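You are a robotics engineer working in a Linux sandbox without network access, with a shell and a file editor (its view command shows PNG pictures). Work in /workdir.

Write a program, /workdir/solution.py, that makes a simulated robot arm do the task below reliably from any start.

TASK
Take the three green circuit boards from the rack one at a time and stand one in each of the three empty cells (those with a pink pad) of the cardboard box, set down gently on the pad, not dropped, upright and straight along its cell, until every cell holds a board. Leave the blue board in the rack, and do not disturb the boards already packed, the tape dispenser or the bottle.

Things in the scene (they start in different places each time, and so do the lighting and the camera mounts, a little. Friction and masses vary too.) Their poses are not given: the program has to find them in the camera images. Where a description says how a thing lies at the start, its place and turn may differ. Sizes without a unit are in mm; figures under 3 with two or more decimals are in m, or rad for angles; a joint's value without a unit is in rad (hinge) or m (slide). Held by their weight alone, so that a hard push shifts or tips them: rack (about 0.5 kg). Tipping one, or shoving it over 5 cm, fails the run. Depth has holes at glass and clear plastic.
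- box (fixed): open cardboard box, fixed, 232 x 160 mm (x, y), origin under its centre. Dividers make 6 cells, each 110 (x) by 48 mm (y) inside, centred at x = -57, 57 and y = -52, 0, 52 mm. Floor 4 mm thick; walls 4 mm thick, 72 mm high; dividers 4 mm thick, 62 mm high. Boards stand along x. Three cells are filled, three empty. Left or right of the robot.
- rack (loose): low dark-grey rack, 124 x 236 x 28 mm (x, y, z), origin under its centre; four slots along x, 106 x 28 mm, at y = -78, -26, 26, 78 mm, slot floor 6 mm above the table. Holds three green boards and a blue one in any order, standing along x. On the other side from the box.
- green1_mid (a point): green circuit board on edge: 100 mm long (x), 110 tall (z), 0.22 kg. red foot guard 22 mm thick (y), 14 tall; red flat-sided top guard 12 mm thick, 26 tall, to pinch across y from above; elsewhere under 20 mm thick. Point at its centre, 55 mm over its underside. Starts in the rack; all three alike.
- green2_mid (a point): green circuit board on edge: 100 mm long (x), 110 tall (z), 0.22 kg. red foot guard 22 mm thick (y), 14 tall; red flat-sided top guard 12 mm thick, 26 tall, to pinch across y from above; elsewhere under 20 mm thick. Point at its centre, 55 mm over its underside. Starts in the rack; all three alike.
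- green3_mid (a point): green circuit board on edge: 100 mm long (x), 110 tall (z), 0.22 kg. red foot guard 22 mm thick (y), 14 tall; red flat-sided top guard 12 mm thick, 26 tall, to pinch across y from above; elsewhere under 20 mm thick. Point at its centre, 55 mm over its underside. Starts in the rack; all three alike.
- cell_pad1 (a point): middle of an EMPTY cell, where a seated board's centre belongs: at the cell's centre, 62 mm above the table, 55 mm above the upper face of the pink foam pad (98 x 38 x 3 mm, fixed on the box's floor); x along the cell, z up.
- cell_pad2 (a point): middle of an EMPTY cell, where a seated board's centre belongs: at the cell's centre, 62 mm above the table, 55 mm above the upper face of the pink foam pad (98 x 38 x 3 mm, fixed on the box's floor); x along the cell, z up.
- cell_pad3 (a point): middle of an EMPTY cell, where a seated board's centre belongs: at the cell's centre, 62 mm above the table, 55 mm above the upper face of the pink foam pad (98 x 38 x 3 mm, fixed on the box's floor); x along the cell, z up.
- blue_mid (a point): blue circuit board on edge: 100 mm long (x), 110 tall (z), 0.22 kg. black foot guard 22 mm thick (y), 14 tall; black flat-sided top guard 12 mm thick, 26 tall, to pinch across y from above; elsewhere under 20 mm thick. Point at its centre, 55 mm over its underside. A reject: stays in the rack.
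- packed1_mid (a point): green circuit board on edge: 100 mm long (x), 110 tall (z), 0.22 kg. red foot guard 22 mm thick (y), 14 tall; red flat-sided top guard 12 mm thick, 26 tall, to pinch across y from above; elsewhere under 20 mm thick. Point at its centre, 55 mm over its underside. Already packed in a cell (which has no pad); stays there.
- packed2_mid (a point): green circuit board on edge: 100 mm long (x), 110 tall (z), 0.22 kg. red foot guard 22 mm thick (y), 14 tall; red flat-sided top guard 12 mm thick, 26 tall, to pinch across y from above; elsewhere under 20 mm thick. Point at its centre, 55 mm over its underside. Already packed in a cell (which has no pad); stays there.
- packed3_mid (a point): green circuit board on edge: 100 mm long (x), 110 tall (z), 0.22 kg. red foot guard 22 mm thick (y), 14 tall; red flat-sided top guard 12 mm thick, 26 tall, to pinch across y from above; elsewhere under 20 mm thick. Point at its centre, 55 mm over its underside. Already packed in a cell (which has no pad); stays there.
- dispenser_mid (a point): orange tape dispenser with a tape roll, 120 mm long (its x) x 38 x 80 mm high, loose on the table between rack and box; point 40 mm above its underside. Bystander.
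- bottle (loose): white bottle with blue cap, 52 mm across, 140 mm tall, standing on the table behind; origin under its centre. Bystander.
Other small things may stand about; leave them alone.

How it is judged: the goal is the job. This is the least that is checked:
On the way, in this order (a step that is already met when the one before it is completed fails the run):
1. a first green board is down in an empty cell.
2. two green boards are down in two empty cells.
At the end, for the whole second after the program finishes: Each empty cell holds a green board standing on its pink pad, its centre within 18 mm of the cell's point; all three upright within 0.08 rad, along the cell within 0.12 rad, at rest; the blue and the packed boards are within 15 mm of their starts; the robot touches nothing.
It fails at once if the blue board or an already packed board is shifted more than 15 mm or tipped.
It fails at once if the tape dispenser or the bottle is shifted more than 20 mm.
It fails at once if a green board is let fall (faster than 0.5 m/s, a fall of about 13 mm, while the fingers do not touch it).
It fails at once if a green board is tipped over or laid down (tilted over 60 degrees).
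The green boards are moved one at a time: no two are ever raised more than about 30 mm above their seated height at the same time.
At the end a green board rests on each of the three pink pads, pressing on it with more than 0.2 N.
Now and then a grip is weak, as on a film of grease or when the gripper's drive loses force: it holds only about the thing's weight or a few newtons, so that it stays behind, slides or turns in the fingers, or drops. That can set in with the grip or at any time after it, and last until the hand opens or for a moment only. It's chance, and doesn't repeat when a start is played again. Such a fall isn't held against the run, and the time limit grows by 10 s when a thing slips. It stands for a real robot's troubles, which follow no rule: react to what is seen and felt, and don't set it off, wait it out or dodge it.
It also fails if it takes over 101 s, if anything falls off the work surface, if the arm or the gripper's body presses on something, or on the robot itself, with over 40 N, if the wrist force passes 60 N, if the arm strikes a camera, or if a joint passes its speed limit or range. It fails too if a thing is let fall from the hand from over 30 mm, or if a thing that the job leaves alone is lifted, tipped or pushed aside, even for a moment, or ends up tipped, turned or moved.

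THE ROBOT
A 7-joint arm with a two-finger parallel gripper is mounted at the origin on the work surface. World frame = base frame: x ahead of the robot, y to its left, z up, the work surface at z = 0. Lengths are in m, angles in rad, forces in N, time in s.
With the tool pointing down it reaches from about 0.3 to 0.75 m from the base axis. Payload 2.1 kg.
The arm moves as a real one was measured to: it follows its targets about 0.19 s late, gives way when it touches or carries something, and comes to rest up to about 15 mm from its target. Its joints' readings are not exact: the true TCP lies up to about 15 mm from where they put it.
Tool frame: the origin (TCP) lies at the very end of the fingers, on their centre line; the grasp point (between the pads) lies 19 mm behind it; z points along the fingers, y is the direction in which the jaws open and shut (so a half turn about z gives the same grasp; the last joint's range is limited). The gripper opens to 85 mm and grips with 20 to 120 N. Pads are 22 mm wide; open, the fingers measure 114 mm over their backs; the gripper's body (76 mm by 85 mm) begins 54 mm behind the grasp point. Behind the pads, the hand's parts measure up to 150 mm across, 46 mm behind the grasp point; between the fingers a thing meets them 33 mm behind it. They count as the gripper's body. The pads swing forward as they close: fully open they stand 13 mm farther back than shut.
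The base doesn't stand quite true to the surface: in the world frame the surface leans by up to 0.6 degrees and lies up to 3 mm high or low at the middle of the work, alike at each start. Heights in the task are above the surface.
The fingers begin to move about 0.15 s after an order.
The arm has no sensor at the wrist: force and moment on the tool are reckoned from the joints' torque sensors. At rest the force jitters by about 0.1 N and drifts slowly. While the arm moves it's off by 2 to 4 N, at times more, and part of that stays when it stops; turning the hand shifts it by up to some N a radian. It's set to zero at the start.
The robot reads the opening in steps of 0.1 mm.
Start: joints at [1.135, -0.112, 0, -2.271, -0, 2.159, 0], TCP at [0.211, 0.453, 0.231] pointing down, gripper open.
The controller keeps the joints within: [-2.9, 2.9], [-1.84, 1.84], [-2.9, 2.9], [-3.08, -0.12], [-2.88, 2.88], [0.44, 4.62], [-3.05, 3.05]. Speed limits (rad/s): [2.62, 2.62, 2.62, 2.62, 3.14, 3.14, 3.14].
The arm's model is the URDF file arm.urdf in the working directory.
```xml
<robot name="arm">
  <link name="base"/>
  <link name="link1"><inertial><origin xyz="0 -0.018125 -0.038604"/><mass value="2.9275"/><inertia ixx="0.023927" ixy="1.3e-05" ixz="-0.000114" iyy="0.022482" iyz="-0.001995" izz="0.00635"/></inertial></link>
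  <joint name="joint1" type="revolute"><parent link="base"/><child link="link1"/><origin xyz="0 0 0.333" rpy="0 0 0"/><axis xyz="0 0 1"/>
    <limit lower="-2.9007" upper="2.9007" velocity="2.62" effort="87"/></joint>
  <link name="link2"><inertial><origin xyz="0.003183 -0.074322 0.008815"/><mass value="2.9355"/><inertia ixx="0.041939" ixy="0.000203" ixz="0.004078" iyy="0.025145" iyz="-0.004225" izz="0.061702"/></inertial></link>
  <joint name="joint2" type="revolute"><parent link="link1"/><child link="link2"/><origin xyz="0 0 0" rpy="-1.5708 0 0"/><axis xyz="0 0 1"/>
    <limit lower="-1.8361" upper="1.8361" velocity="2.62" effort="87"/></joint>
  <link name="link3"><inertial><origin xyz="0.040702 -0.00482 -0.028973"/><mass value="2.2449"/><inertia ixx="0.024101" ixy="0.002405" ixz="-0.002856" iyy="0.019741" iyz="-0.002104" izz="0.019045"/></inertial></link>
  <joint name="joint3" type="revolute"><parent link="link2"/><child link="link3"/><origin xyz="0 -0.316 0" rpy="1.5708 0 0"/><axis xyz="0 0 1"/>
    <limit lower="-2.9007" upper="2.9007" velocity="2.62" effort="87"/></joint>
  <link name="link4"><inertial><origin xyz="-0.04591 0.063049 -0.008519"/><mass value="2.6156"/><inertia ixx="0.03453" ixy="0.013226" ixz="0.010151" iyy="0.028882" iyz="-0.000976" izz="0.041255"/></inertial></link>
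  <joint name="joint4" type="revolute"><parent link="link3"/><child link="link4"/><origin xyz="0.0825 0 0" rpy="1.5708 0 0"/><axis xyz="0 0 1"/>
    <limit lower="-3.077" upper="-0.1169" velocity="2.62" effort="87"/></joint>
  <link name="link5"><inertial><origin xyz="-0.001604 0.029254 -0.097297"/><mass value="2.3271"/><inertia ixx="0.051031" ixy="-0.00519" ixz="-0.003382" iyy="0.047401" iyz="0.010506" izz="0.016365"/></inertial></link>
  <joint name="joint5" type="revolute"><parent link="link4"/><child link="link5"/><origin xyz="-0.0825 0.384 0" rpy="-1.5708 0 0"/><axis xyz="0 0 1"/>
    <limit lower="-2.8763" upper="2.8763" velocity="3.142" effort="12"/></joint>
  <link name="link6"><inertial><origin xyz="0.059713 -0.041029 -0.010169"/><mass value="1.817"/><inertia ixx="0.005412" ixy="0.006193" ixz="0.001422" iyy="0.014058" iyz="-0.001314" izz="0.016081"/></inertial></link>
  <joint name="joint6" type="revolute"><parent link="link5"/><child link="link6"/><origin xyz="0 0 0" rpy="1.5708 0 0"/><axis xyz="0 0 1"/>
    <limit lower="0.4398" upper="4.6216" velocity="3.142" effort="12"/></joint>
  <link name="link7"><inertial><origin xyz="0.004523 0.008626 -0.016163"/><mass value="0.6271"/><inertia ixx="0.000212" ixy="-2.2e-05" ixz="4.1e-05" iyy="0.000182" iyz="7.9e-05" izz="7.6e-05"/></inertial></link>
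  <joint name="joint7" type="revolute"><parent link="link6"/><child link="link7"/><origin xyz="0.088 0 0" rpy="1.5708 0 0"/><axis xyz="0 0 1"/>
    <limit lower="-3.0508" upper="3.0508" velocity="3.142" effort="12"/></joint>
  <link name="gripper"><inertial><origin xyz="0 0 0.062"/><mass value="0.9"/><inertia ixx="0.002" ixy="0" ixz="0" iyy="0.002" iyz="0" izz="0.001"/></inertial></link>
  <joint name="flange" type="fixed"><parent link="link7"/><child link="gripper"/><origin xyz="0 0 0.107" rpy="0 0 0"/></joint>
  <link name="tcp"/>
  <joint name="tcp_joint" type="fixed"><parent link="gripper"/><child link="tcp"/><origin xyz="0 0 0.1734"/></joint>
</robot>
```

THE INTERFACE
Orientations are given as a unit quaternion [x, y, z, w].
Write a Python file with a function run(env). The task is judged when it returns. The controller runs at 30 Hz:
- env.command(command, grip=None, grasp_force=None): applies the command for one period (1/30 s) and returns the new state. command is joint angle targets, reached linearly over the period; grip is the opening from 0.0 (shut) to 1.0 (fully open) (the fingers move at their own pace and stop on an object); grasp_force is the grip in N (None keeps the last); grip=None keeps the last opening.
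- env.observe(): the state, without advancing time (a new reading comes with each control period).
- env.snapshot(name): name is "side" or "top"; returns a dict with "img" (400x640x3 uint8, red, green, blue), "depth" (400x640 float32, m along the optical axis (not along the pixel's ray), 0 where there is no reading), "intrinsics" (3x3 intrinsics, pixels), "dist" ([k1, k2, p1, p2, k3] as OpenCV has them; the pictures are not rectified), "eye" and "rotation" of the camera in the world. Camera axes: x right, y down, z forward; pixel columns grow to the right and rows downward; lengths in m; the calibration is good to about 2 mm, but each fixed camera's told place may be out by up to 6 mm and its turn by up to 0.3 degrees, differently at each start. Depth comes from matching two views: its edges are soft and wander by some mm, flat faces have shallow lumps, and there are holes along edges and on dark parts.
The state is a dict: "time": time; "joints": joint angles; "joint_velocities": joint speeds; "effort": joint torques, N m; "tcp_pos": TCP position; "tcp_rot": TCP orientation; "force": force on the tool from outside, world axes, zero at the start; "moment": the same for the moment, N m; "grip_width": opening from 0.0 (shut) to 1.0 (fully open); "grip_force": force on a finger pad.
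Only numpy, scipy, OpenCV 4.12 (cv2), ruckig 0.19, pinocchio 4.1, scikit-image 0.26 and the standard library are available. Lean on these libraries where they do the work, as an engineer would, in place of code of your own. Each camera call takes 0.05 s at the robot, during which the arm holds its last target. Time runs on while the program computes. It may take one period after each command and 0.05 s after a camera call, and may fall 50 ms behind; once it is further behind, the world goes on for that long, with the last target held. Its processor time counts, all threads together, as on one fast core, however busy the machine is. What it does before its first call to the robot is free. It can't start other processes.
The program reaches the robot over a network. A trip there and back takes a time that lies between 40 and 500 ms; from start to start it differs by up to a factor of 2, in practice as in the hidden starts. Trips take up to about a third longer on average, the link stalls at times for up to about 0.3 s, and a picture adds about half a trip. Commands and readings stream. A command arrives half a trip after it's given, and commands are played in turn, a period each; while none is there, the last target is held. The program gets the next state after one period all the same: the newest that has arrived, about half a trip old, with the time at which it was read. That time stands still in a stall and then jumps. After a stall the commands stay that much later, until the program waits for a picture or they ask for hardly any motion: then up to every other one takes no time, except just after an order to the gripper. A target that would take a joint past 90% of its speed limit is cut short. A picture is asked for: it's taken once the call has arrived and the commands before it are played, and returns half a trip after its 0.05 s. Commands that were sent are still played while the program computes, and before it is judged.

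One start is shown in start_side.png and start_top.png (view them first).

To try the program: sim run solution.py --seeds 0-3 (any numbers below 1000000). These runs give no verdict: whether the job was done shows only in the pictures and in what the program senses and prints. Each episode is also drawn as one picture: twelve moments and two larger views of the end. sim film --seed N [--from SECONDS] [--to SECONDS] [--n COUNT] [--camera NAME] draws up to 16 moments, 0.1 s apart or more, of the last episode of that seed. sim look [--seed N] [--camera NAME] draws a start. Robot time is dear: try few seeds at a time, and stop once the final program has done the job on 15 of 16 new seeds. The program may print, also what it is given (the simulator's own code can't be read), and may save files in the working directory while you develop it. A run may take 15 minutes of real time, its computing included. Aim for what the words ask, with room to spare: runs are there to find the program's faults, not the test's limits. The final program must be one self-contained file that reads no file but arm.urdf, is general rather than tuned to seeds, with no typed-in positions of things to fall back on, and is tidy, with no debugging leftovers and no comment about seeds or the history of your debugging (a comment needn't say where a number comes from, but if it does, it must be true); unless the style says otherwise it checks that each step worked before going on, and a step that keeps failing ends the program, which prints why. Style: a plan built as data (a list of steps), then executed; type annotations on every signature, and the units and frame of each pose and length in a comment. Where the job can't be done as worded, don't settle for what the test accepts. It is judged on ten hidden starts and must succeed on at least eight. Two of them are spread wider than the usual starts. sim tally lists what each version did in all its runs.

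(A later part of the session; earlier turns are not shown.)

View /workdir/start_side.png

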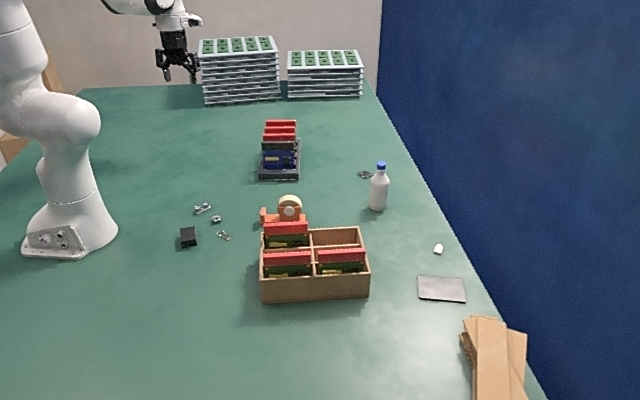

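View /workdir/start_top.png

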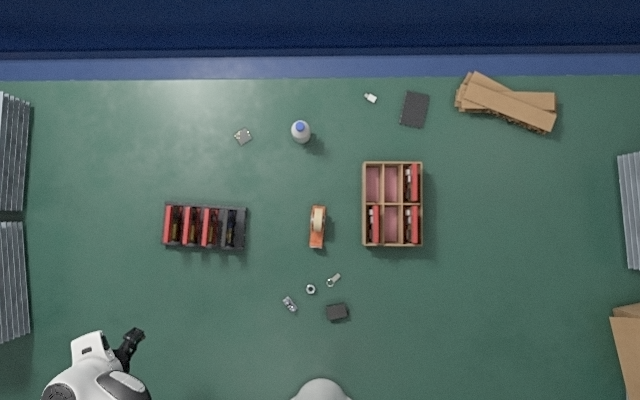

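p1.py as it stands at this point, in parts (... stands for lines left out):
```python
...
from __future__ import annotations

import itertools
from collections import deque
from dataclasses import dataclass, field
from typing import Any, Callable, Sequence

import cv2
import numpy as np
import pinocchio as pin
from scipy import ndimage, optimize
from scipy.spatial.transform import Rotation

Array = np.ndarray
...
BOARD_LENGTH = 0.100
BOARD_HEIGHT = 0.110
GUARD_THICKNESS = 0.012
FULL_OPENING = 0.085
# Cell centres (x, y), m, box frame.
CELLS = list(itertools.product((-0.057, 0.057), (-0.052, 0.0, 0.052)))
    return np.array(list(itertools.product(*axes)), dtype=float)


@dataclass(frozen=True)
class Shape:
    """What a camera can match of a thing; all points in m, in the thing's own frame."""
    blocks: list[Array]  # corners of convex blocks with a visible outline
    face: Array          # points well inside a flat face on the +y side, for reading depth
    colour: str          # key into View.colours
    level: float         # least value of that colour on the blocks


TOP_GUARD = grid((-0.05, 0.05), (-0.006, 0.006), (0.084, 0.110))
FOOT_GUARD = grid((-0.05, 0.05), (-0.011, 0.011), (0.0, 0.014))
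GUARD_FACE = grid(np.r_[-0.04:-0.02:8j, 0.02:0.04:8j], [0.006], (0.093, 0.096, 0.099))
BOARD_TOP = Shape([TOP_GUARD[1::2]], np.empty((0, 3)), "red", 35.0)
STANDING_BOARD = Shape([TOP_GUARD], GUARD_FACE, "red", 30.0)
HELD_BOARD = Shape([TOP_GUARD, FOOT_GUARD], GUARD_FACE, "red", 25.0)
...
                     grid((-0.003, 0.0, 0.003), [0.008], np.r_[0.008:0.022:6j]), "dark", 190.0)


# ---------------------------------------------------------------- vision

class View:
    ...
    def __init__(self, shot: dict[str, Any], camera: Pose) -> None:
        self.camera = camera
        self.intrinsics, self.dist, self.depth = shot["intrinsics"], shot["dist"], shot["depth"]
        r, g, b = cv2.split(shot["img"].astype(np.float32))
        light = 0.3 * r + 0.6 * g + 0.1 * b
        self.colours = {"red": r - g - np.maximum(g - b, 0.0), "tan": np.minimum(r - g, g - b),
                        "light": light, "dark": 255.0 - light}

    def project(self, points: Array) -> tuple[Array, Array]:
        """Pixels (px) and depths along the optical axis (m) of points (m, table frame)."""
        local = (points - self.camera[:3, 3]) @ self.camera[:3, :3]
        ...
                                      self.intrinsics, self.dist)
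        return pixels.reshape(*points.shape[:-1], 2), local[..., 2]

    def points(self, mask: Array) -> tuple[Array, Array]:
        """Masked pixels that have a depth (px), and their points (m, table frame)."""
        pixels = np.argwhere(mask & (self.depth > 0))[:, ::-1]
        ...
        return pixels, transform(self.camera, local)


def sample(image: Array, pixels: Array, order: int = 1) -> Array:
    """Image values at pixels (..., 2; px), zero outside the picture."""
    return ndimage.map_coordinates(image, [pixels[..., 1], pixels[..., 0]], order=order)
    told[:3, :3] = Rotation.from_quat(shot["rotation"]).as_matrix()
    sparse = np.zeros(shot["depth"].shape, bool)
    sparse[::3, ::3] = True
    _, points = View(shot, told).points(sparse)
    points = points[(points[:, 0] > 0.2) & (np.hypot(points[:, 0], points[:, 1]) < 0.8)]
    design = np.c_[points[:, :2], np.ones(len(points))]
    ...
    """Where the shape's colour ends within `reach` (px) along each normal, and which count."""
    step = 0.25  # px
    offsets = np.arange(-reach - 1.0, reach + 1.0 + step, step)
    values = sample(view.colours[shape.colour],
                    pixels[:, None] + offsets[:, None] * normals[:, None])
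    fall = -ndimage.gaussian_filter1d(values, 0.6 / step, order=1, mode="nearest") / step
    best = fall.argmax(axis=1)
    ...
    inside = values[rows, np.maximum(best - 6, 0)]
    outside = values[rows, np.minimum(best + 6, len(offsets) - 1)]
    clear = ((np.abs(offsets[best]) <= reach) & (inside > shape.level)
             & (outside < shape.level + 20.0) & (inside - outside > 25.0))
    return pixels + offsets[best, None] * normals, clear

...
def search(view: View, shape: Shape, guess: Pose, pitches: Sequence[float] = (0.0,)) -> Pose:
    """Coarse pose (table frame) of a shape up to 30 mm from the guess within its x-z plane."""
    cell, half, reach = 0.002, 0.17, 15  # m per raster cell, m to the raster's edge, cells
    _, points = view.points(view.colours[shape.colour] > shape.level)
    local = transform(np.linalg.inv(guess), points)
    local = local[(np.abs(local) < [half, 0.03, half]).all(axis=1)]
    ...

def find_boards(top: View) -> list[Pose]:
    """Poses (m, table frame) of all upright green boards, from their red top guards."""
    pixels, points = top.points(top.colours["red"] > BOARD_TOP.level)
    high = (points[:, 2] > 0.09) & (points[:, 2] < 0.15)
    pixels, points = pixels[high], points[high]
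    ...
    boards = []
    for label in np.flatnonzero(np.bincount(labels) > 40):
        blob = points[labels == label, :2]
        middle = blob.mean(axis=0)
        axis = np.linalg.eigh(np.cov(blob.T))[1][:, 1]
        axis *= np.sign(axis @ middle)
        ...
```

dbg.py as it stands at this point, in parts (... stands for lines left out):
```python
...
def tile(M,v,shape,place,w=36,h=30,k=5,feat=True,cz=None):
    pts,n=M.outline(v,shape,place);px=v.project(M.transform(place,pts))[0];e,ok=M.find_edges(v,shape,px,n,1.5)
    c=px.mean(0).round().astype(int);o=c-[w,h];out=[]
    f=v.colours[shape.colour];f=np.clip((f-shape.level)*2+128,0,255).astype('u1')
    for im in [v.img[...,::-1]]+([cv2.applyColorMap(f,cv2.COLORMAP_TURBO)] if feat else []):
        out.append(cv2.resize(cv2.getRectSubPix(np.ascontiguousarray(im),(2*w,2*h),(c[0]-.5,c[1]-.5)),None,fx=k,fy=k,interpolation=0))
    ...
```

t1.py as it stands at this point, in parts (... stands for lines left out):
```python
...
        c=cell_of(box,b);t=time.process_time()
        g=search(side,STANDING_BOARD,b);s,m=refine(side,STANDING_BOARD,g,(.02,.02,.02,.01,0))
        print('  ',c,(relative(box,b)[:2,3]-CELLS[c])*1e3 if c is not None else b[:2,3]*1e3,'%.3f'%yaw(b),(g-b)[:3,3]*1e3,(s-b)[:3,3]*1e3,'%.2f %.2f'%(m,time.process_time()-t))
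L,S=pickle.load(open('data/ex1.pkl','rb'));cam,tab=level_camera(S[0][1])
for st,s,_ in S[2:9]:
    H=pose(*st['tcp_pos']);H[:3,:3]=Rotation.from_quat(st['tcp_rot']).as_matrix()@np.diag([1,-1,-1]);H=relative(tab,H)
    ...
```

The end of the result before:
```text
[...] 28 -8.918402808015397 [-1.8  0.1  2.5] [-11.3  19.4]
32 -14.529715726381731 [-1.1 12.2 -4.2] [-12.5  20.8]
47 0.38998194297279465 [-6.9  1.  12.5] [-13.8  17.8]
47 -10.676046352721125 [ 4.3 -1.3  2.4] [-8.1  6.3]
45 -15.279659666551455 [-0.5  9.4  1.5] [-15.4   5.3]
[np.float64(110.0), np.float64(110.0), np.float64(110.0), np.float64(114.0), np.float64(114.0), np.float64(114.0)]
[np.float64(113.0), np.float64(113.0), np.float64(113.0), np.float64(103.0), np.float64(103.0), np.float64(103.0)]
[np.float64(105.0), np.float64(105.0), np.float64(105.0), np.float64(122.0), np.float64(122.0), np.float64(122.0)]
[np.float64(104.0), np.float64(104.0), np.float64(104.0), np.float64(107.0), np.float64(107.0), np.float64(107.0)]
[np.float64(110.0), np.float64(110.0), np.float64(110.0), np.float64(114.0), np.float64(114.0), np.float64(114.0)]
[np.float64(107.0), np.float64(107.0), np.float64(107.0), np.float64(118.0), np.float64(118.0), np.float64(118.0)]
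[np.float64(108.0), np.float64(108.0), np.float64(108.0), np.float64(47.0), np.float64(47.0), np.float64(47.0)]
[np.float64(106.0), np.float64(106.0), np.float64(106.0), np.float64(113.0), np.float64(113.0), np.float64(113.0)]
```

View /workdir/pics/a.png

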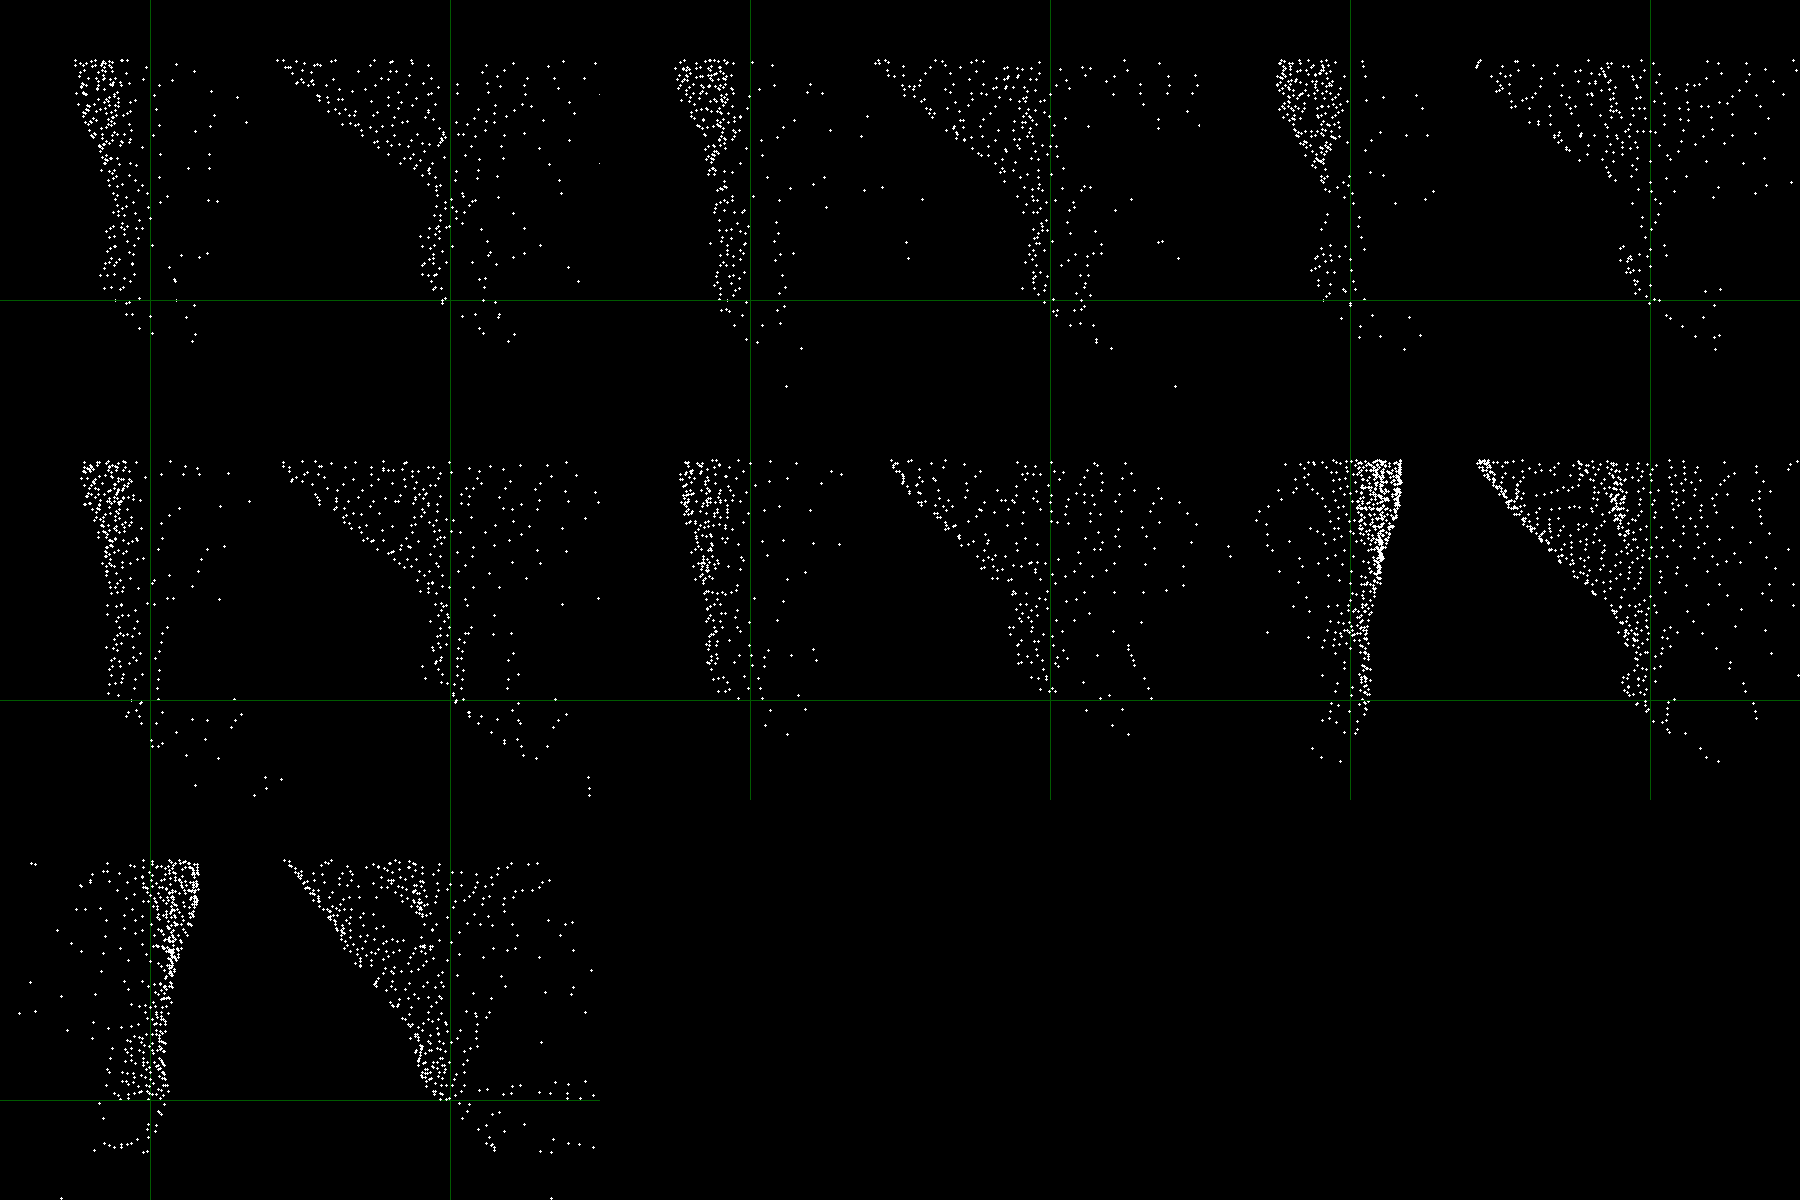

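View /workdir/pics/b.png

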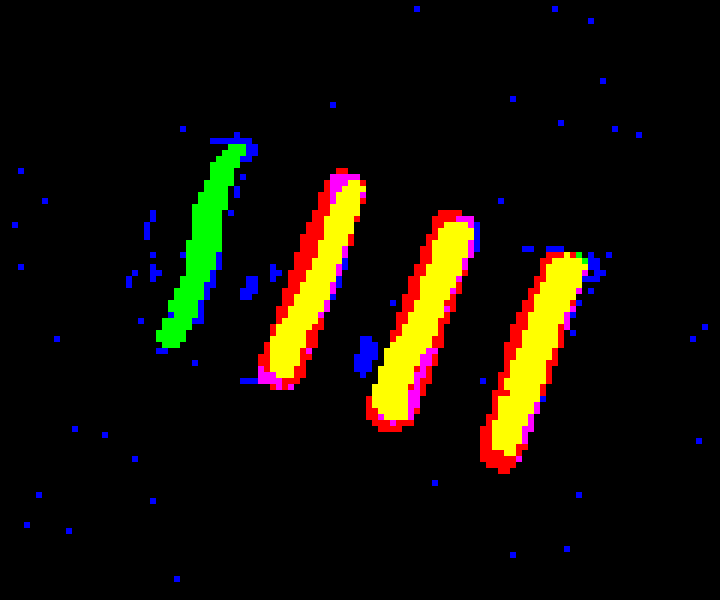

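```bash
cd /workdir; python - <<'E'
s=open('p1.py').read()
def rep(a,b):
    global s
    assert a in s,a
    s=s.replace(a,b)
rep("import pinocchio as pin\n","import pinocchio as pin\nimport ruckig\n")
rep("Callable, Sequence","Callable, Iterator, Sequence")
rep('''    colour: str          # key into View.colours
    level: float         # least value of that colour on the blocks
''','')
rep('"""What a camera can match of a thing; all points in m, in the thing\'s own frame."""','"""The red parts of a board that a camera can match; points in m, board frame."""')
a=s.index("BOARD_TOP = ");b=s.index("# ---------------------------------------------------------------- vision")
s=s[:a]+'''BOARD_TOP = Shape([TOP_GUARD[1::2]], np.empty((0, 3)))
STANDING_BOARD = Shape([TOP_GUARD], GUARD_FACE)
HELD_BOARD = Shape([TOP_GUARD, FOOT_GUARD], GUARD_FACE)
RED_LEVEL = 35.0  # least View.red on a guard


'''+s[b:]
a=s.index("        r, g, b = cv2.split");b=s.index("    def project")
s=s[:a]+'''        gain = 110.0 / max(float(np.median(shot["img"][120:330:4, 150:450:4])), 1.0)
        r, g, b = cv2.split(shot["img"].astype(np.float32) * gain)  # evens out the exposure
        self.red = r - g - np.maximum(g - b, 0.0)
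        self.tan = np.minimum(r - g, g - b)
        self.light = 0.3 * r + 0.6 * g + 0.1 * b

'''+s[b:]
a=s.index("    def points(");b=s.index("def sample")
s=s[:a]+'''    def points(self, mask: Array, depth: Array | None = None) -> Array:
        """Points (m, table frame) of the masked pixels, at the measured or given depth (m)."""
        if not mask.any():
            return np.empty((0, 3))
        pixels = np.ascontiguousarray(np.argwhere(mask)[:, None, ::-1], dtype=float)
        flat = cv2.undistortPoints(pixels, self.intrinsics, self.dist)[:, 0]
        ranges = (self.depth if depth is None else depth)[mask]
        return transform(self.camera, np.c_[flat, np.ones(len(flat))] * ranges[:, None])


'''+s[b:]
rep('''@dataclass(frozen=True)
class Shape''','''def onto_plane(points: Array, eye: Array, axis: int, value: float) -> Array:
    """Slide points along their rays from `eye` until one coordinate is `value` (m, one frame)."""
    rays = points - eye
    return eye + rays * ((value - eye[axis]) / rays[:, axis])[:, None]


@dataclass(frozen=True)
class Shape''')
rep("_, points = View(shot, told).points(sparse)",'points = View(shot, told).points(sparse & (shot["depth"] > 0))')
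rep('''sample(view.colours[shape.colour],
                    pixels''','sample(view.red, pixels')
rep("_, points = view.points(view.colours[shape.colour] > shape.level)","points = view.points((view.red > RED_LEVEL) & (view.depth > 0))")
rep("(outside < shape.level + 20.0)","(outside < 0.6 * inside)")
rep("shape.level","RED_LEVEL")
a=s.index("    pixels, points = top.points(");b=s.index("        middle = blob.mean")
s=s[:a]+'''    red = top.red > 1.5 * RED_LEVEL
    high = np.zeros(red.shape, bool)
    high[red] = np.abs(top.points(red)[:, 2] - 0.12) < 0.03
    labels, _ = ndimage.label(red & ndimage.binary_dilation(high, iterations=2))
    boards = []
    for label in np.flatnonzero(np.bincount(labels[high]) > 25):
        blob = onto_plane(top.points(labels == label, np.ones(red.shape)), top.camera[:3, 3],
                          2, SLOT_FLOOR + BOARD_HEIGHT)[:, :2]
'''+s[b:]
for c in('red','tan','light'): s=s.replace(f'top.colours["{c}"]',f'top.{c}')
s+='''

def find_fingertips(side: View, hand: Pose) -> Array | None:
    """Where the shut fingers end (m, in the frame of `hand`, their expected table-frame pose)."""
    eye = relative(hand, side.camera)[:3, 3]
    (column, row), = side.project(hand[None, :3, 3])[0].astype(int)
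    window = np.zeros(side.depth.shape, bool)
    window[max(row - 40, 0):row + 40, max(column - 40, 0):column + 40] = True
    points = transform(np.linalg.inv(hand), side.points(window & (side.depth > 0)))
    points = points[(np.abs(points - [0.0, 0.0, 0.012]) < [0.04, 0.04, 0.042]).all(axis=1)]
    towards = np.sign(eye[1])
    tip, flat = 0.0, points
    # Depth smears along the rays at an outline, so the outline is read on the finger's back.
    for _ in range(3):
        on_pads = (flat[:, 2] > tip + 0.004) & (flat[:, 2] < tip + 0.028)
        if on_pads.sum() < 12:
            tip += 0.01
            continue
        back = towards * np.percentile(towards * points[on_pads, 1], 70)
        flat = onto_plane(points, eye, 1, back)
        tip = np.sort(flat[:, 2])[3]
    if on_pads.sum() < 20:
        return None
    middle = back - towards * FINGER_THICKNESS
    return np.array([onto_plane(points[on_pads], eye, 1, middle)[:, 0].mean(), middle, tip])
'''
rep("FULL_OPENING = 0.085","FINGER_THICKNESS = 0.007\nFULL_OPENING = 0.085")
open('p1.py','w').write(s)
E
cat > p2.py <<'E'


# ---------------------------------------------------------------- motion

PERIOD = 1.0 / 30.0  # s
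TOOL_TO_HAND = np.diag([1.0, -1.0, -1.0, 1.0])
# The arm acts as a spring to its target with dry friction in the joints.
JOINT_STIFFNESS = np.diag([40.0, 30.0, 50.0, 25.0, 35.0, 25.0, 10.0])  # N m / rad
TOOL_STIFFNESS = np.diag([195.0] * 3 + [11.0] * 3)                     # N / m, N m / rad
JOINT_FRICTION = np.array([0.62, 0.60, 0.52, 0.68, 1.00, 0.60, 0.29])  # N m
JOINT_BIAS = np.array([0.0, -0.21, 0.0, -0.09, 0.0, -0.17, 0.03])      # N m
TRIM_GAIN = 1.2      # 1 / s
TRIM_LIMIT = 0.03    # rad
BOARD_WEIGHT = 2.2   # N
GRIP_FORCE = 80.0    # N


def path(start: Pose, end: Pose, speed: float) -> Iterator[Pose]:
    """Jerk-limited straight path between poses of one frame, at up to `speed` (m/s)."""
    shift = end[:3, 3] - start[:3, 3]
    turn = pin.log3(end[:3, :3] @ start[:3, :3].T)
    length = max(np.linalg.norm(shift), 0.3 * np.linalg.norm(turn), 1e-6)  # m
    request, profile = ruckig.InputParameter(1), ruckig.Trajectory(1)
    request.current_position, request.target_position = [0.0], [length]
    request.max_velocity, request.max_acceleration, request.max_jerk = [speed], [0.8], [3.0]
    ruckig.Ruckig(1).calculate(request, profile)
    for time in np.arange(PERIOD, profile.duration + PERIOD, PERIOD):
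        share = profile.at_time(min(time, profile.duration))[0][0] / length
        between = pose(*start[:3, 3] + share * shift)
        between[:3, :3] = pin.exp3(share * turn) @ start[:3, :3]
        yield between


class Arm:
    """Cartesian control of the hand. Poses (m, table frame) are as the joints report them."""

    def __init__(self, env: Any, model: pin.Model, table: Pose) -> None:
        self.env, self.model, self.data = env, model, model.createData()
        self.tcp = model.getFrameId("tcp")
        self.table = table                           # m, base frame
        self.state: State = env.observe()
        self.target = self.hand                      # m, table frame
        self.joints = np.array(self.state["joints"])  # rad, reaching the target
        self.trim = np.zeros(7)                      # rad, integrated tracking error
        self.sliding = np.zeros(7)                   # direction of each joint's friction, -1..1
        self.recent: deque[tuple[Array, Array]] = deque(maxlen=24)  # target positions and joints
        self.opening = FULL_OPENING                  # m
        self.load = 0.0                              # N, weight carried

    @property
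    def hand(self) -> Pose:
        """The hand's reported pose (m, table frame)."""
        tool = pose(*self.state["tcp_pos"])
        tool[:3, :3] = Rotation.from_quat(self.state["tcp_rot"]).as_matrix()
        return relative(self.table, tool @ TOOL_TO_HAND)

    @property
    def gap(self) -> float:
        """Distance between the pads, m."""
        return self.state["grip_width"] * FULL_OPENING

    @property
    def pinching(self) -> bool:
        """Whether the pads have stopped on something as thick as a board."""
        return 0.6 * GUARD_THICKNESS < self.gap < 1.9 * GUARD_THICKNESS

    @property
    def velocity(self) -> Array:
        """Velocity of the TCP (m/s, base frame)."""
        return self.jacobian(self.state["joints"])[:3] @ self.state["joint_velocities"]

    def jacobian(self, joints: Array) -> Array:
        """TCP Jacobian in base axes at these joint angles (rad)."""
        return pin.computeFrameJacobian(self.model, self.data, np.asarray(joints), self.tcp,
                                        pin.LOCAL_WORLD_ALIGNED)

    def solve(self, hand: Pose) -> Array:
        """Joint angles (rad) for a hand pose (table frame), with the third joint kept at zero."""
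        tool, joints = self.table @ hand @ TOOL_TO_HAND, self.joints.copy()
        for _ in range(3):
            pin.framesForwardKinematics(self.model, self.data, joints)
            now = self.data.oMf[self.tcp]
            error = np.r_[tool[:3, 3] - now.translation,
                          pin.log3(tool[:3, :3] @ now.rotation.T), -joints[2]]
            rows = np.vstack([self.jacobian(joints), np.eye(7)[2]])
            joints += np.linalg.solve(rows.T @ rows + 1e-4 * np.eye(7), rows.T @ error)
        return np.clip(joints, self.model.lowerPositionLimit + 0.1,
                       self.model.upperPositionLimit - 0.1)

    def tick(self, target: Pose, trimming: bool = True) -> None:
        """Command a hand pose (table frame) for one period; notices the loss of a load."""
        before = self.joints + self.trim
        self.target, self.joints = target, self.solve(target)
        self.recent.append((target[:3, 3], self.joints))
        if trimming and len(self.recent) == self.recent.maxlen:
            # Comparing with the nearest recent target keeps the arm's lag out of the error.
            positions = np.array([position for position, _ in self.recent])
            if np.linalg.norm(positions[-1] - positions[0]) < 0.07:
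                nearest = np.linalg.norm(positions[:-8] - self.hand[:3, 3], axis=1).argmin()
                error = self.recent[nearest][1] - self.state["joints"]
                self.trim = np.clip(self.trim + TRIM_GAIN * PERIOD * error,
                                    -TRIM_LIMIT, TRIM_LIMIT)
        self.sliding = np.clip(self.sliding + (self.joints + self.trim - before) / 0.0015, -1, 1)
        jacobian = self.jacobian(self.joints)
        torque = JOINT_FRICTION * self.sliding + JOINT_BIAS + self.load * jacobian[2]
        lead = np.linalg.solve(JOINT_STIFFNESS + jacobian.T @ TOOL_STIFFNESS @ jacobian, torque)
        self.state = self.env.command(self.joints + self.trim + lead,
                                      self.opening / FULL_OPENING, GRIP_FORCE)
        if self.load and not self.pinching:
            self.load = 0.0
            raise StepFailed("the board slipped out of the fingers")

    def move(self, end: Pose, speed: float, until: Callable[[], bool] | None = None) -> bool:
        """Go straight to a pose (table frame) at `speed` (m/s); True if `until` cut it short."""
        for target in path(self.target, end, speed):
            self.tick(target)
            if until is not None and until():
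                return True
        return False

    def settle(self, tolerance: float) -> None:
        """Give the hand time to come to rest within `tolerance` (m) of its target."""
        for count in range(50):
            self.tick(self.target)
            error = np.linalg.norm(self.hand[:3, 3] - self.target[:3, 3])
            if count > 7 and error < tolerance and np.linalg.norm(self.velocity) < 0.005:
                return
        if error > 0.02:
            raise StepFailed(f"the hand stopped {error * 1000:.0f} mm from its target")

    def relax(self) -> None:
        """Take the present pose as the target, so that the arm stops pushing."""
        self.target = self.hand
        self.joints = self.solve(self.target)
        self.trim = self.state["joints"] - self.joints
        self.sliding = np.zeros(7)
        self.recent.clear()

    def grip(self, opening: float) -> None:
        """Move the fingers to `opening` (m) and wait until they have stopped."""
        self.opening, start = opening, self.gap
        gap, since = start, self.state["time"]
        for _ in range(60):
            self.tick(self.target, trimming=False)
            if abs(self.gap - gap) > 0.0003:
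                gap, since = self.gap, self.state["time"]
            answered = abs(gap - start) > 0.003 or abs(gap - opening) < 0.003
            if answered and self.state["time"] - since > 0.15:
                return

    def look(self, name: str, camera: Pose) -> View:
        """Take a picture with the camera of that name, whose pose (table frame) is given."""
        shot = self.env.snapshot(name)
        self.state = self.env.observe()
        return View(shot, camera)


class Touch:
    """Tells when a descending hand has met something: pushed up and no longer sinking."""

    def __init__(self, arm: Arm) -> None:
        self.arm = arm
        self.forces = deque([arm.state["force"][2]] * 30, maxlen=60)  # N, upward

    def __call__(self) -> bool:
        self.forces.append(self.arm.state["force"][2])
        push = min(self.forces[-1], self.forces[-3]) - np.median(self.forces)  # N
        behind = self.arm.hand[2, 3] - self.arm.target[2, 3]  # m
        stalled = self.arm.velocity[2] > -0.005
        return push > 8.0 or (stalled and behind > 0.008 and push > 2.0)


# ---------------------------------------------------------------- the job

GRIP_DEPTH = 0.028      # m that the fingertips reach below the board's top
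SLIM_OPENING = 0.040    # m, fits round one board and between its neighbours
HOVER_HEIGHT = 0.175    # m, table to fingertips, clear of everything standing about
CARRY_HEIGHT = 0.160    # m, table to the underside of a carried board
ENTRY_HEIGHT = 0.090    # m, table to the underside of a board about to enter its cell
FAST, MODERATE, SLOW, CREEP = 0.45, 0.12, 0.05, 0.02  # m/s
ATTEMPTS = 4
BOARD_IN_HAND = pose(z=GRIP_DEPTH - BOARD_HEIGHT)  # m, hand frame


@dataclass(frozen=True)
class Step:
    """One line of the plan: a Packer method and its arguments."""
    name: str
    action: Callable[..., None]
    arguments: tuple[Any, ...] = ()


class Packer:
    """What is known of the scene, and the steps that act on it; each checks its own effect."""

    def __init__(self, env: Any) -> None:
        model = pin.buildModelFromUrdf("arm.urdf")
        self.top_camera, _ = level_camera(env.snapshot("top"))        # m, table frame
        self.side_camera, table = level_camera(env.snapshot("side"))  # m, table frame
        self.arm = Arm(env, model, table)
        self.home = self.arm.hand           # m, table frame, out of both cameras' way
        self.box: Pose | None = None        # m, table frame
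        self.side_at_rack = self.side_at_box = self.side_camera  # registered there, table frame
        self.racked: list[Pose] = []        # green boards outside the box, m, table frame
        self.boxed: dict[int, Pose] = {}    # boards by cell, m, table frame
        self.padded: list[int] = []         # the cells to be filled
        self.finger_error = np.eye(4)       # true hand, m, in the reported hand frame
        self.held = BOARD_IN_HAND           # true board, m, in the reported hand frame

    def seat(self, cell: int) -> Pose:
        """Pose (m, table frame) of a board standing on the pad of a cell."""
        return self.box @ pose(*CELLS[cell], PAD_TOP)

    def move_board(self, place: Pose, speed: float, until: Touch | None = None) -> bool:
        """Like Arm.move, but `place` (m, table frame) is the pose of the held board."""
        return self.arm.move(place @ np.linalg.inv(self.held), speed, until)

    def survey(self) -> None:
        """Map the boards; the first time, also the box and the side camera."""
        top = self.arm.look("top", self.top_camera)
        boards = find_boards(top)
        box = find_box(top, boards) if self.box is None else self.box
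        cells = [cell_of(box, board) for board in boards]
        self.racked = [board for cell, board in zip(cells, boards) if cell is None]
        self.boxed = {cell: board for cell, board in zip(cells, boards) if cell is not None}
        if self.box is None:
            self.padded = [cell for cell in range(len(CELLS))
                           if cell not in self.boxed and shows_pad(top, box, cell)]
            if len(self.padded) != 3 or len(self.racked) != 3:
                raise StepFailed(f"saw {len(self.racked)} boards to pack and "
                                 f"{len(self.padded)} empty cells, not three of each")
            side = self.arm.look("side", self.side_camera)
            self.side_at_rack = register(side, self.racked)
            self.side_at_box = register(side, list(self.boxed.values()))
            self.box = box

    def reach(self, board: Pose) -> None:
        """Put the open fingers round the top guard of the board near `board` (table frame)."""
        arm = self.arm
        nearby = [seen for seen in find_boards(arm.look("top", self.top_camera))
                  if np.linalg.norm(relative(board, seen)[:2, 3]) < 0.02]
        if not nearby:
            raise StepFailed("the board is not visible where it stood")
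        self.racked = [other for other in self.racked if other is not board]
        grasp = nearby[0] @ np.linalg.inv(BOARD_IN_HAND)
        arm.opening = 0.0
        arm.move(at_height(grasp, HOVER_HEIGHT), FAST)
        arm.settle(0.01)
        tips = [find_fingertips(arm.look("side", self.side_at_rack), arm.hand) for _ in range(3)]
        tips = [tip for tip in tips if tip is not None]
        if not tips:
            raise StepFailed("the fingers are not visible to the side camera")
        self.finger_error = pose(*np.median(tips, axis=0))
        self.held = self.finger_error @ BOARD_IN_HAND
        grasp = grasp @ np.linalg.inv(self.finger_error)
        arm.opening = SLIM_OPENING
        arm.move(pose(z=GRIP_DEPTH + 0.015) @ grasp, MODERATE)
        arm.settle(0.003)
        if arm.move(grasp, SLOW, Touch(arm)):
            raise StepFailed("the fingers met something on the way down")
        arm.settle(0.003)
        if arm.hand[2, 3] - grasp[2, 3] > 0.008:
            raise StepFailed("the fingers did not get down beside the guard")

    def pinch(self) -> None:
        """Shut the fingers on the guard."""
        self.arm.relax()
        self.arm.grip(0.0)
        if not self.arm.pinching:
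            raise StepFailed(f"the fingers shut to {self.arm.gap * 1000:.1f} mm, not on a guard")
        self.arm.relax()
        self.arm.load = BOARD_WEIGHT

    def lift(self) -> None:
        """Draw the board straight up until it clears everything on the table."""
        start = self.arm.target @ self.held
        self.move_board(at_height(start, CARRY_HEIGHT), MODERATE)

    def sight_board(self) -> None:
        """Measure how the board sits in the hand."""
        clutter = self.racked + list(self.boxed.values())
        for _ in range(ATTEMPTS):
            side = self.arm.look("side", self.side_at_box)
            guess = search(side, HELD_BOARD, self.arm.hand @ self.held, np.linspace(-0.3, 0.3, 13))
            board, matched = refine(side, HELD_BOARD, guess, (0.01, 0.01, 0.01, 0.01, 0.05), clutter)
            if matched > 0.3:
                self.held = relative(self.arm.hand, board)
                return
        raise StepFailed("the held board is not visible to the side camera")

    def carry(self, cell: int) -> None:
        """Bring the board over its cell and see where it really is."""
        self.move_board(at_height(self.seat(cell), CARRY_HEIGHT), FAST)
        self.arm.settle(0.01)
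        self.sight_board()

    def line_up(self, entry: Pose) -> None:
        """Servo the held board to `entry` (m, table frame) with the side camera."""
        for _ in range(3):
            self.move_board(entry, MODERATE)
            self.arm.settle(0.002)
            self.sight_board()
            error = relative(entry, self.arm.hand @ self.held)
            if (np.abs(error[:2, 3]) < [0.002, 0.005]).all() and abs(error[0, 2]) < 0.025:
                return

    def set_down(self, cell: int) -> None:
        """Lower the board until the pad carries it, backing off if it meets a wall first."""
        arm, seat = self.arm, self.seat(cell)
        self.move_board(at_height(seat, CARRY_HEIGHT - 0.025), MODERATE)
        for _ in range(ATTEMPTS):
            self.line_up(at_height(seat, ENTRY_HEIGHT))
            touch = Touch(arm)
            touched = (self.move_board(pose(z=0.010) @ seat, SLOW, touch)
                       or self.move_board(pose(z=-0.030) @ seat, CREEP, touch))
            height = (arm.hand @ self.held)[2, 3]  # m, table to the board's underside
            arm.relax()
            if height < DIVIDER_TOP / 2 and touched:
                return
            # The outer wall is taller than the divider, which tells which end was caught.
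            outward = np.sign(CELLS[cell][0]) * np.sign((WALL_TOP + DIVIDER_TOP) / 2 - height)
            seat = seat @ pose(x=0.003 * outward)
        raise StepFailed("the board does not go down onto its pad")

    def release(self) -> None:
        """Let go of the standing board and rise clear of it."""
        arm = self.arm
        arm.load = 0.0
        arm.grip(SLIM_OPENING)
        if arm.gap < SLIM_OPENING - 0.01:
            raise StepFailed("the fingers did not open")
        arm.relax()
        arm.move(at_height(arm.target, HOVER_HEIGHT), MODERATE)

    def check_seated(self, cell: int) -> None:
        """See that a board stands in the cell."""
        side, seat = self.arm.look("side", self.side_at_box), self.seat(cell)
        self.boxed[cell] = seat

    def park(self) -> None:
        """Take the empty hand up and out of the cameras' way."""
        arm = self.arm
        if arm.target[2, 3] < HOVER_HEIGHT - 0.005:
            arm.relax()
            self.release()
        arm.move(self.home, FAST)
        arm.settle(0.02)


def build_plan(packer: Packer) -> list[Step]:
    """The steps that pack every board the last survey saw outside the box."""
    boards = sorted(packer.racked, key=lambda board: board[1, 3])
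    cells = sorted(set(packer.padded) - set(packer.boxed), key=lambda c: -packer.seat(c)[1, 3])
    plan = []
    for board, cell in zip(boards, cells):
        plan += [Step(f"reach for the board for cell {cell}", packer.reach, (board,)),
                 Step(f"pinch the board for cell {cell}", packer.pinch),
                 Step(f"lift the board for cell {cell}", packer.lift),
                 Step(f"carry the board to cell {cell}", packer.carry, (cell,)),
                 Step(f"set the board down in cell {cell}", packer.set_down, (cell,)),
                 Step(f"release the board in cell {cell}", packer.release),
                 Step(f"check the board in cell {cell}", packer.check_seated, (cell,))]
    return plan


def run(env: Any) -> None:
    """Survey, plan and execute; after a failed step, park, survey and plan afresh."""
    packer = Packer(env)
    survey = Step("survey the scene", packer.survey)
    review = [Step("park the arm", packer.park), survey]
    failures: Counter[str] = Counter()
    plan = [survey]
    while plan:
        step = plan.pop(0)
        try:
            step.action(*step.arguments)
        except StepFailed as failure:
            print(f"Could not {step.name}: {failure}.")
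            failures[step.name] += 1
            if failures[step.name] >= ATTEMPTS or packer.arm.load:
                print("Stopping: that step keeps failing.")
                return
            plan = list(review)
            continue
        if step is survey and (steps := build_plan(packer)):
            plan = steps + review
    empty = sorted(set(packer.padded) - set(packer.boxed))
    print(f"Stopping: no upright board is left for cells {empty}." if empty
          else "Done: every cell holds a board.")
E
sed -i 's/from collections import deque/from collections import Counter, deque/; s/import dataclass, field/import dataclass/' p1.py
cat p1.py p2.py > solution.py
cat > wrap.py <<'E'

# ---- development wrapper
import pickle as _pk
_run=run
np.set_printoptions(precision=1,suppress=True,linewidth=200)
class _Env:
    def __init__(s,e): s.e=e;s.L=[];s.S=[];s.p=None;s.tag=''
    def observe(s): return s.e.observe()
    def command(s,q,g=None,f=None):
        st=s.e.command(q,g,f);a=s.p.arm;s.L.append((s.tag,a.target,q,g,st,a.trim.copy()));return st
    def snapshot(s,n):
        r=s.e.snapshot(n);s.S.append((s.tag,n,r,s.e.observe(),None if s.p is None else s.p.held));return r
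def _f(T): return '%s y%.3f p%.3f'%(T[:3,3]*1e3,np.arctan2(T[1,0],T[0,0]),-T[2,0])
def run(env):
    E=_Env(env);G=globals();last={}
    i0=Packer.__init__
    def init(s,e): i0(s,e);E.p=s
    Packer.__init__=init
    r0=refine;f0=find_fingertips;tips=[]
    def rf(*a,**k): r=r0(*a,**k);last['m']=r[1];return r
    def ff(*a): r=f0(*a);tips.append(None if r is None else r*1e3);return r
    G['refine']=rf;G['find_fingertips']=ff
    def w(n):
        f=getattr(Packer,n)
        def g(s,*a):
            old=E.tag;E.tag=n
            if n=='carry': last['c']=a[0]
            r=f(s,*a);E.tag=old;x=None
            if n=='reach': x=' '.join(map(str,tips));tips.clear();last['h']=s.arm.hand
            if n=='pinch': x='gap %.1f F %.0f moved %s'%(s.arm.gap*1e3,s.arm.state['grip_force'],_f(relative(last['h'],s.arm.hand)))
            if n=='sight_board': x='held %s m%.2f'%(_f(s.held),last['m'])+(' err '+_f(relative(s.seat(last['c']),s.arm.hand@s.held)) if 'c' in last else '')
            if n=='set_down': x=_f(relative(s.seat(a[0]),s.arm.hand@s.held))
            if n=='survey': x='racked %d '%len(s.racked)+' | '.join('%d %s'%(c,_f(relative(s.seat(c),b))) for c,b in s.boxed.items() if c in s.padded)
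            if x: print('%.1f'%s.arm.state['time'],n,x)
            return r
        setattr(Packer,n,g)
    for n in 'survey reach pinch lift carry sight_board line_up set_down release check_seated park'.split():
        if hasattr(Packer,n): w(n)
    try: _run(E)
    finally:
        n=int(E.S[0][2]['eye'][0]*1e7)%100000;print('log',n)
        _pk.dump((E.L,E.S,{k:v for k,v in vars(E.p).items() if k!='arm'},E.p.arm.table),open(f'data/r{n}.pkl','wb'))
E
sed -i 's/v.colours\[shape.colour\]/v.red/; s/shape.level/35/' dbg.py
sed -i '/^L,S=/,$d; s/from p1/from solution/' t1.py; cat >> t1.py <<'E'
L,S=pickle.load(open('data/ex1.pkl','rb'));cam,tab=level_camera(S[0][1])
for st,s,_ in S[2:9]:
    H=pose(*st['tcp_pos']);H[:3,:3]=Rotation.from_quat(st['tcp_rot']).as_matrix()@np.diag([1,-1,-1]);H=relative(tab,H)
    print(find_fingertips(View(s,cam),H)*1e3)
E
OMP_NUM_THREADS=1 python t1.py
```

```text
6 [ 552.4 -167.4] -0.344 [1, 0, 1, 0, 1, 0] 0.11706978499999998 0.048120128999999956
  rep [-0.  0.]
   5 [-1.1 -0.1] -0.342 [-5.7  2.  -2. ] [-4.8 -1.1 -2.2] 0.71 0.02
   3 [0.3 1. ] -0.337 [-5.7  2.   0. ] [-5.  -2.8 -1.2] 0.67 0.01
   1 [-1.3 -0.2] -0.344 [-5.6  2.   0. ] [-3.2 -3.2 -1.2] 0.94 0.01
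   None [651.3 307.5] 0.662 [-4.7 -3.7  2. ] [-7.3  0.7  0.2] 0.75 0.01
   None [587.1 388.1] 0.670 [-1.6 -1.2 -4. ] [-5.7 -5.4  3.7] 0.47 0.01
   None [555.1 428.2] 0.676 [-1.6 -1.3 -2. ] [-6.9 -2.7  2. ] 0.70 0.01
6 [615.4 189. ] 0.313 [1, 1, 1, 1, 1, 1] 0.09307331600000002 0.05415993100000005
  rep [-0.   0.1]
   3 [-0.8  0.9] 0.308 [ 7.6  2.4 -4. ] [  6.7 -16.7  -0.8] 0.95 0.02
   1 [-0.6  0.6] 0.295 [ 7.7  2.3 -4. ] [  7.3 -15.   -1.6] 0.71 0.02
   2 [-0.9  0.2] 0.301 [ 5.7  1.8 -4. ] [  8.  -15.9  -1.2] 0.61 0.02
   None [ 500.2 -116.7] -0.376 [ 7.4 -2.9 -2. ] [  5.6 -13.9  -0.9] 0.67 0.02
   None [ 462.6 -212.3] -0.369 [ 9.3 -3.6  0. ] [  5.4 -14.9   0. ] 0.88 0.02
   None [ 443.8 -260.4] -0.373 [ 5.6 -2.2  0. ] [  5.6 -17.2   0.8] 0.60 0.02
6 [ 571.7 -226.2] -0.285 [0, 0, 0, 1, 1, 1] 0.08392562300000006 0.05261315
  rep [-0. -0.]
   2 [-1.6  0.4] -0.287 [-3.8  1.1 -4. ] [-0.1  2.5 -1.3] 0.75 0.02
   1 [-1.8  1.1] -0.285 [-3.8  1.1 -2. ] [ 0.2  1.3 -2. ] 0.81 0.02
   0 [-0.9  1.7] -0.286 [-3.8  1.1 -2. ] [-1.4  1.  -2.3] 0.84 0.01
   None [475.1 245.5] -0.300 [-3.8  1.2 -2. ] [-2.5  3.5 -0.1] 0.53 0.01
   None [460.4 196. ] -0.301 [-9.5  3.   0. ] [-3.8  3.6 -0.3] 0.40 0.01
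   None [445.  146.6] -0.301 [-7.6  2.4  0. ] [-3.6  4.   0.6] 0.29 0.01
5 [483.3 231. ] 0.058 [1, 1, 1, 1, 1, 1] 0.09284891599999989 0.051768000000000036
  rep [-0.  0.]
   5 [ 0.2 -1.3] 0.064 [-2.  -0.1 -6. ] [ 2.  10.5 -1.7] 0.88 0.02
   0 [-0.  -0.2] 0.059 [ 0.  0. -2.] [ 1.4  7.9 -1.3] 0.45 0.02
   1 [-0.2 -0.7] 0.052 [ 2.   0.1 -2. ] [ 1.7  6.5 -0.1] 0.64 0.01
   None [ 497.3 -269.9] -0.319 [-1.9  0.6  0. ] [1.1 6.2 0.4] 0.94 0.02
   None [ 480.8 -318.4] -0.323 [-1.9  0.6  0. ] [1.3 4.3 0.6] 0.90 0.01
6 [ 539.4 -211.2] -0.300 [1, 0, 1, 0, 0, 1] 0.09027015599999988 0.05738828200000001
  rep [-0.1 -0.1]
   4 [0.4 0.9] -0.305 [ 0.  0. -2.] [ 2.6  0.2 -1.5] 0.98 0.01
   3 [0.2 1. ] -0.297 [ 0.  0. -2.] [ 2.4 -0.8 -2. ] 0.96 0.01
   1 [-1.7  0.8] -0.300 [ 3.8 -1.2 -2. ] [ 3.3 -3.  -0.8] 0.98 0.01
   None [625.5 177.3] -0.319 [-3.8  1.3 -4. ] [-0.6 -0.8  1.2] 0.68 0.01
   None [610.1 128.5] -0.316 [-1.9  0.6  4. ] [-0.2 -1.1  0.4] 0.39 0.01
   None [593.3  79.4] -0.328 [0. 0. 0.] [ 0.5 -2.5  2.7] 0.71 0.01
6 [594.1 174. ] -0.157 [0, 1, 1, 1, 0, 0] 0.08330158200000026 0.04605780800000003
  rep [ 0.1 -0. ]
   5 [-0.6 -0.5] -0.153 [-4.   0.6  2. ] [-1.3 -3.2 -0.2] 0.60 0.01
   4 [-0.5  0.4] -0.161 [-2.   0.3 -2. ] [ 0.5 -0.5 -2.1] 0.52 0.01
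   0 [-0.6  0.6] -0.176 [ 0.  0. -4.] [ 0.5 -2.2 -1.5] 0.83 0.01
   None [ 675.2 -189.7] -0.513 [-1.7  1.  -2. ] [ 0.8 -2.3  1.1] 0.90 0.02
   None [ 649.9 -234.6] -0.505 [ 0.  0. -2.] [ 1.6 -3.3 -0.1] 0.69 0.02
   None [ 625.1 -279.1] -0.512 [0. 0. 0.] [ 1.2 -3.1 -1.1] 0.70 0.02
6 [ 514.8 -328.3] -0.085 [0, 1, 0, 1, 1, 0] 0.09902701800000013 0.05517772199999982
  rep [-0.1  0. ]
   5 [0.7 1.8] -0.086 [ 4.  -0.3 -2. ] [ 2.5  6.1 -1.5] 0.98 0.02
   2 [0.1 2. ] -0.087 [ 2.  -0.2 -2. ] [ 3.1  6.2 -1.5] 1.00 0.02
   0 [0.2 2.4] -0.087 [ 2.  -0.2  0. ] [ 2.5  7.1 -2.7] 0.74 0.02
   None [623.6 225.9] -0.020 [ 6.  -0.1 -2. ] [6.  9.5 1. ] 0.65 0.02
   None [622.7 174.3] -0.028 [ 2.  -0.1  0. ] [ 5.6 12.1  2.8] 0.62 0.02
   None [620.5  71. ] -0.034 [-2.   0.1  0. ] [ 4.  10.4  1.4] 0.95 0.02
6 [579.  194.5] -0.191 [0, 0, 1, 1, 0, 1] 0.09306228600000033 0.05359544099999969
  rep [ 0. -0.]
   4 [ 0.6 -0.6] -0.189 [-7.9  1.5 -4. ] [-3.8  0.  -1.4] 0.70 0.02
   1 [-0.8 -0.8] -0.192 [-5.9  1.1 -2. ] [-3.9  0.4 -1.3] 0.62 0.02
   0 [-0.4 -0.2] -0.194 [-5.9  1.2 -2. ] [-3.5 -0.  -2. ] 0.55 0.01
   None [ 475.9 -145.6] 0.182 [-5.9 -1.1  0. ] [-4.5  2.1 -2. ] 0.29 0.02
   None [465.6 -94.7] 0.178 [-3.9 -0.7  0. ] [-3.4  1.7  0.5] 0.60 0.02
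   None [446.8   7.4] 0.168 [-5.9 -1.   0. ] [-3.7  0.8  0.7] 0.93 0.02
[-6.9  1.4 -0.5]
[-3.2  2.2 -2.7]
[-3.4  0.8  0.6]
[-4.8  4.2 -3. ]
[-6.6  0.5  4.8]
[ 1.  -0.1 -1.2]
[-1.2 -3.4  4.5]
```

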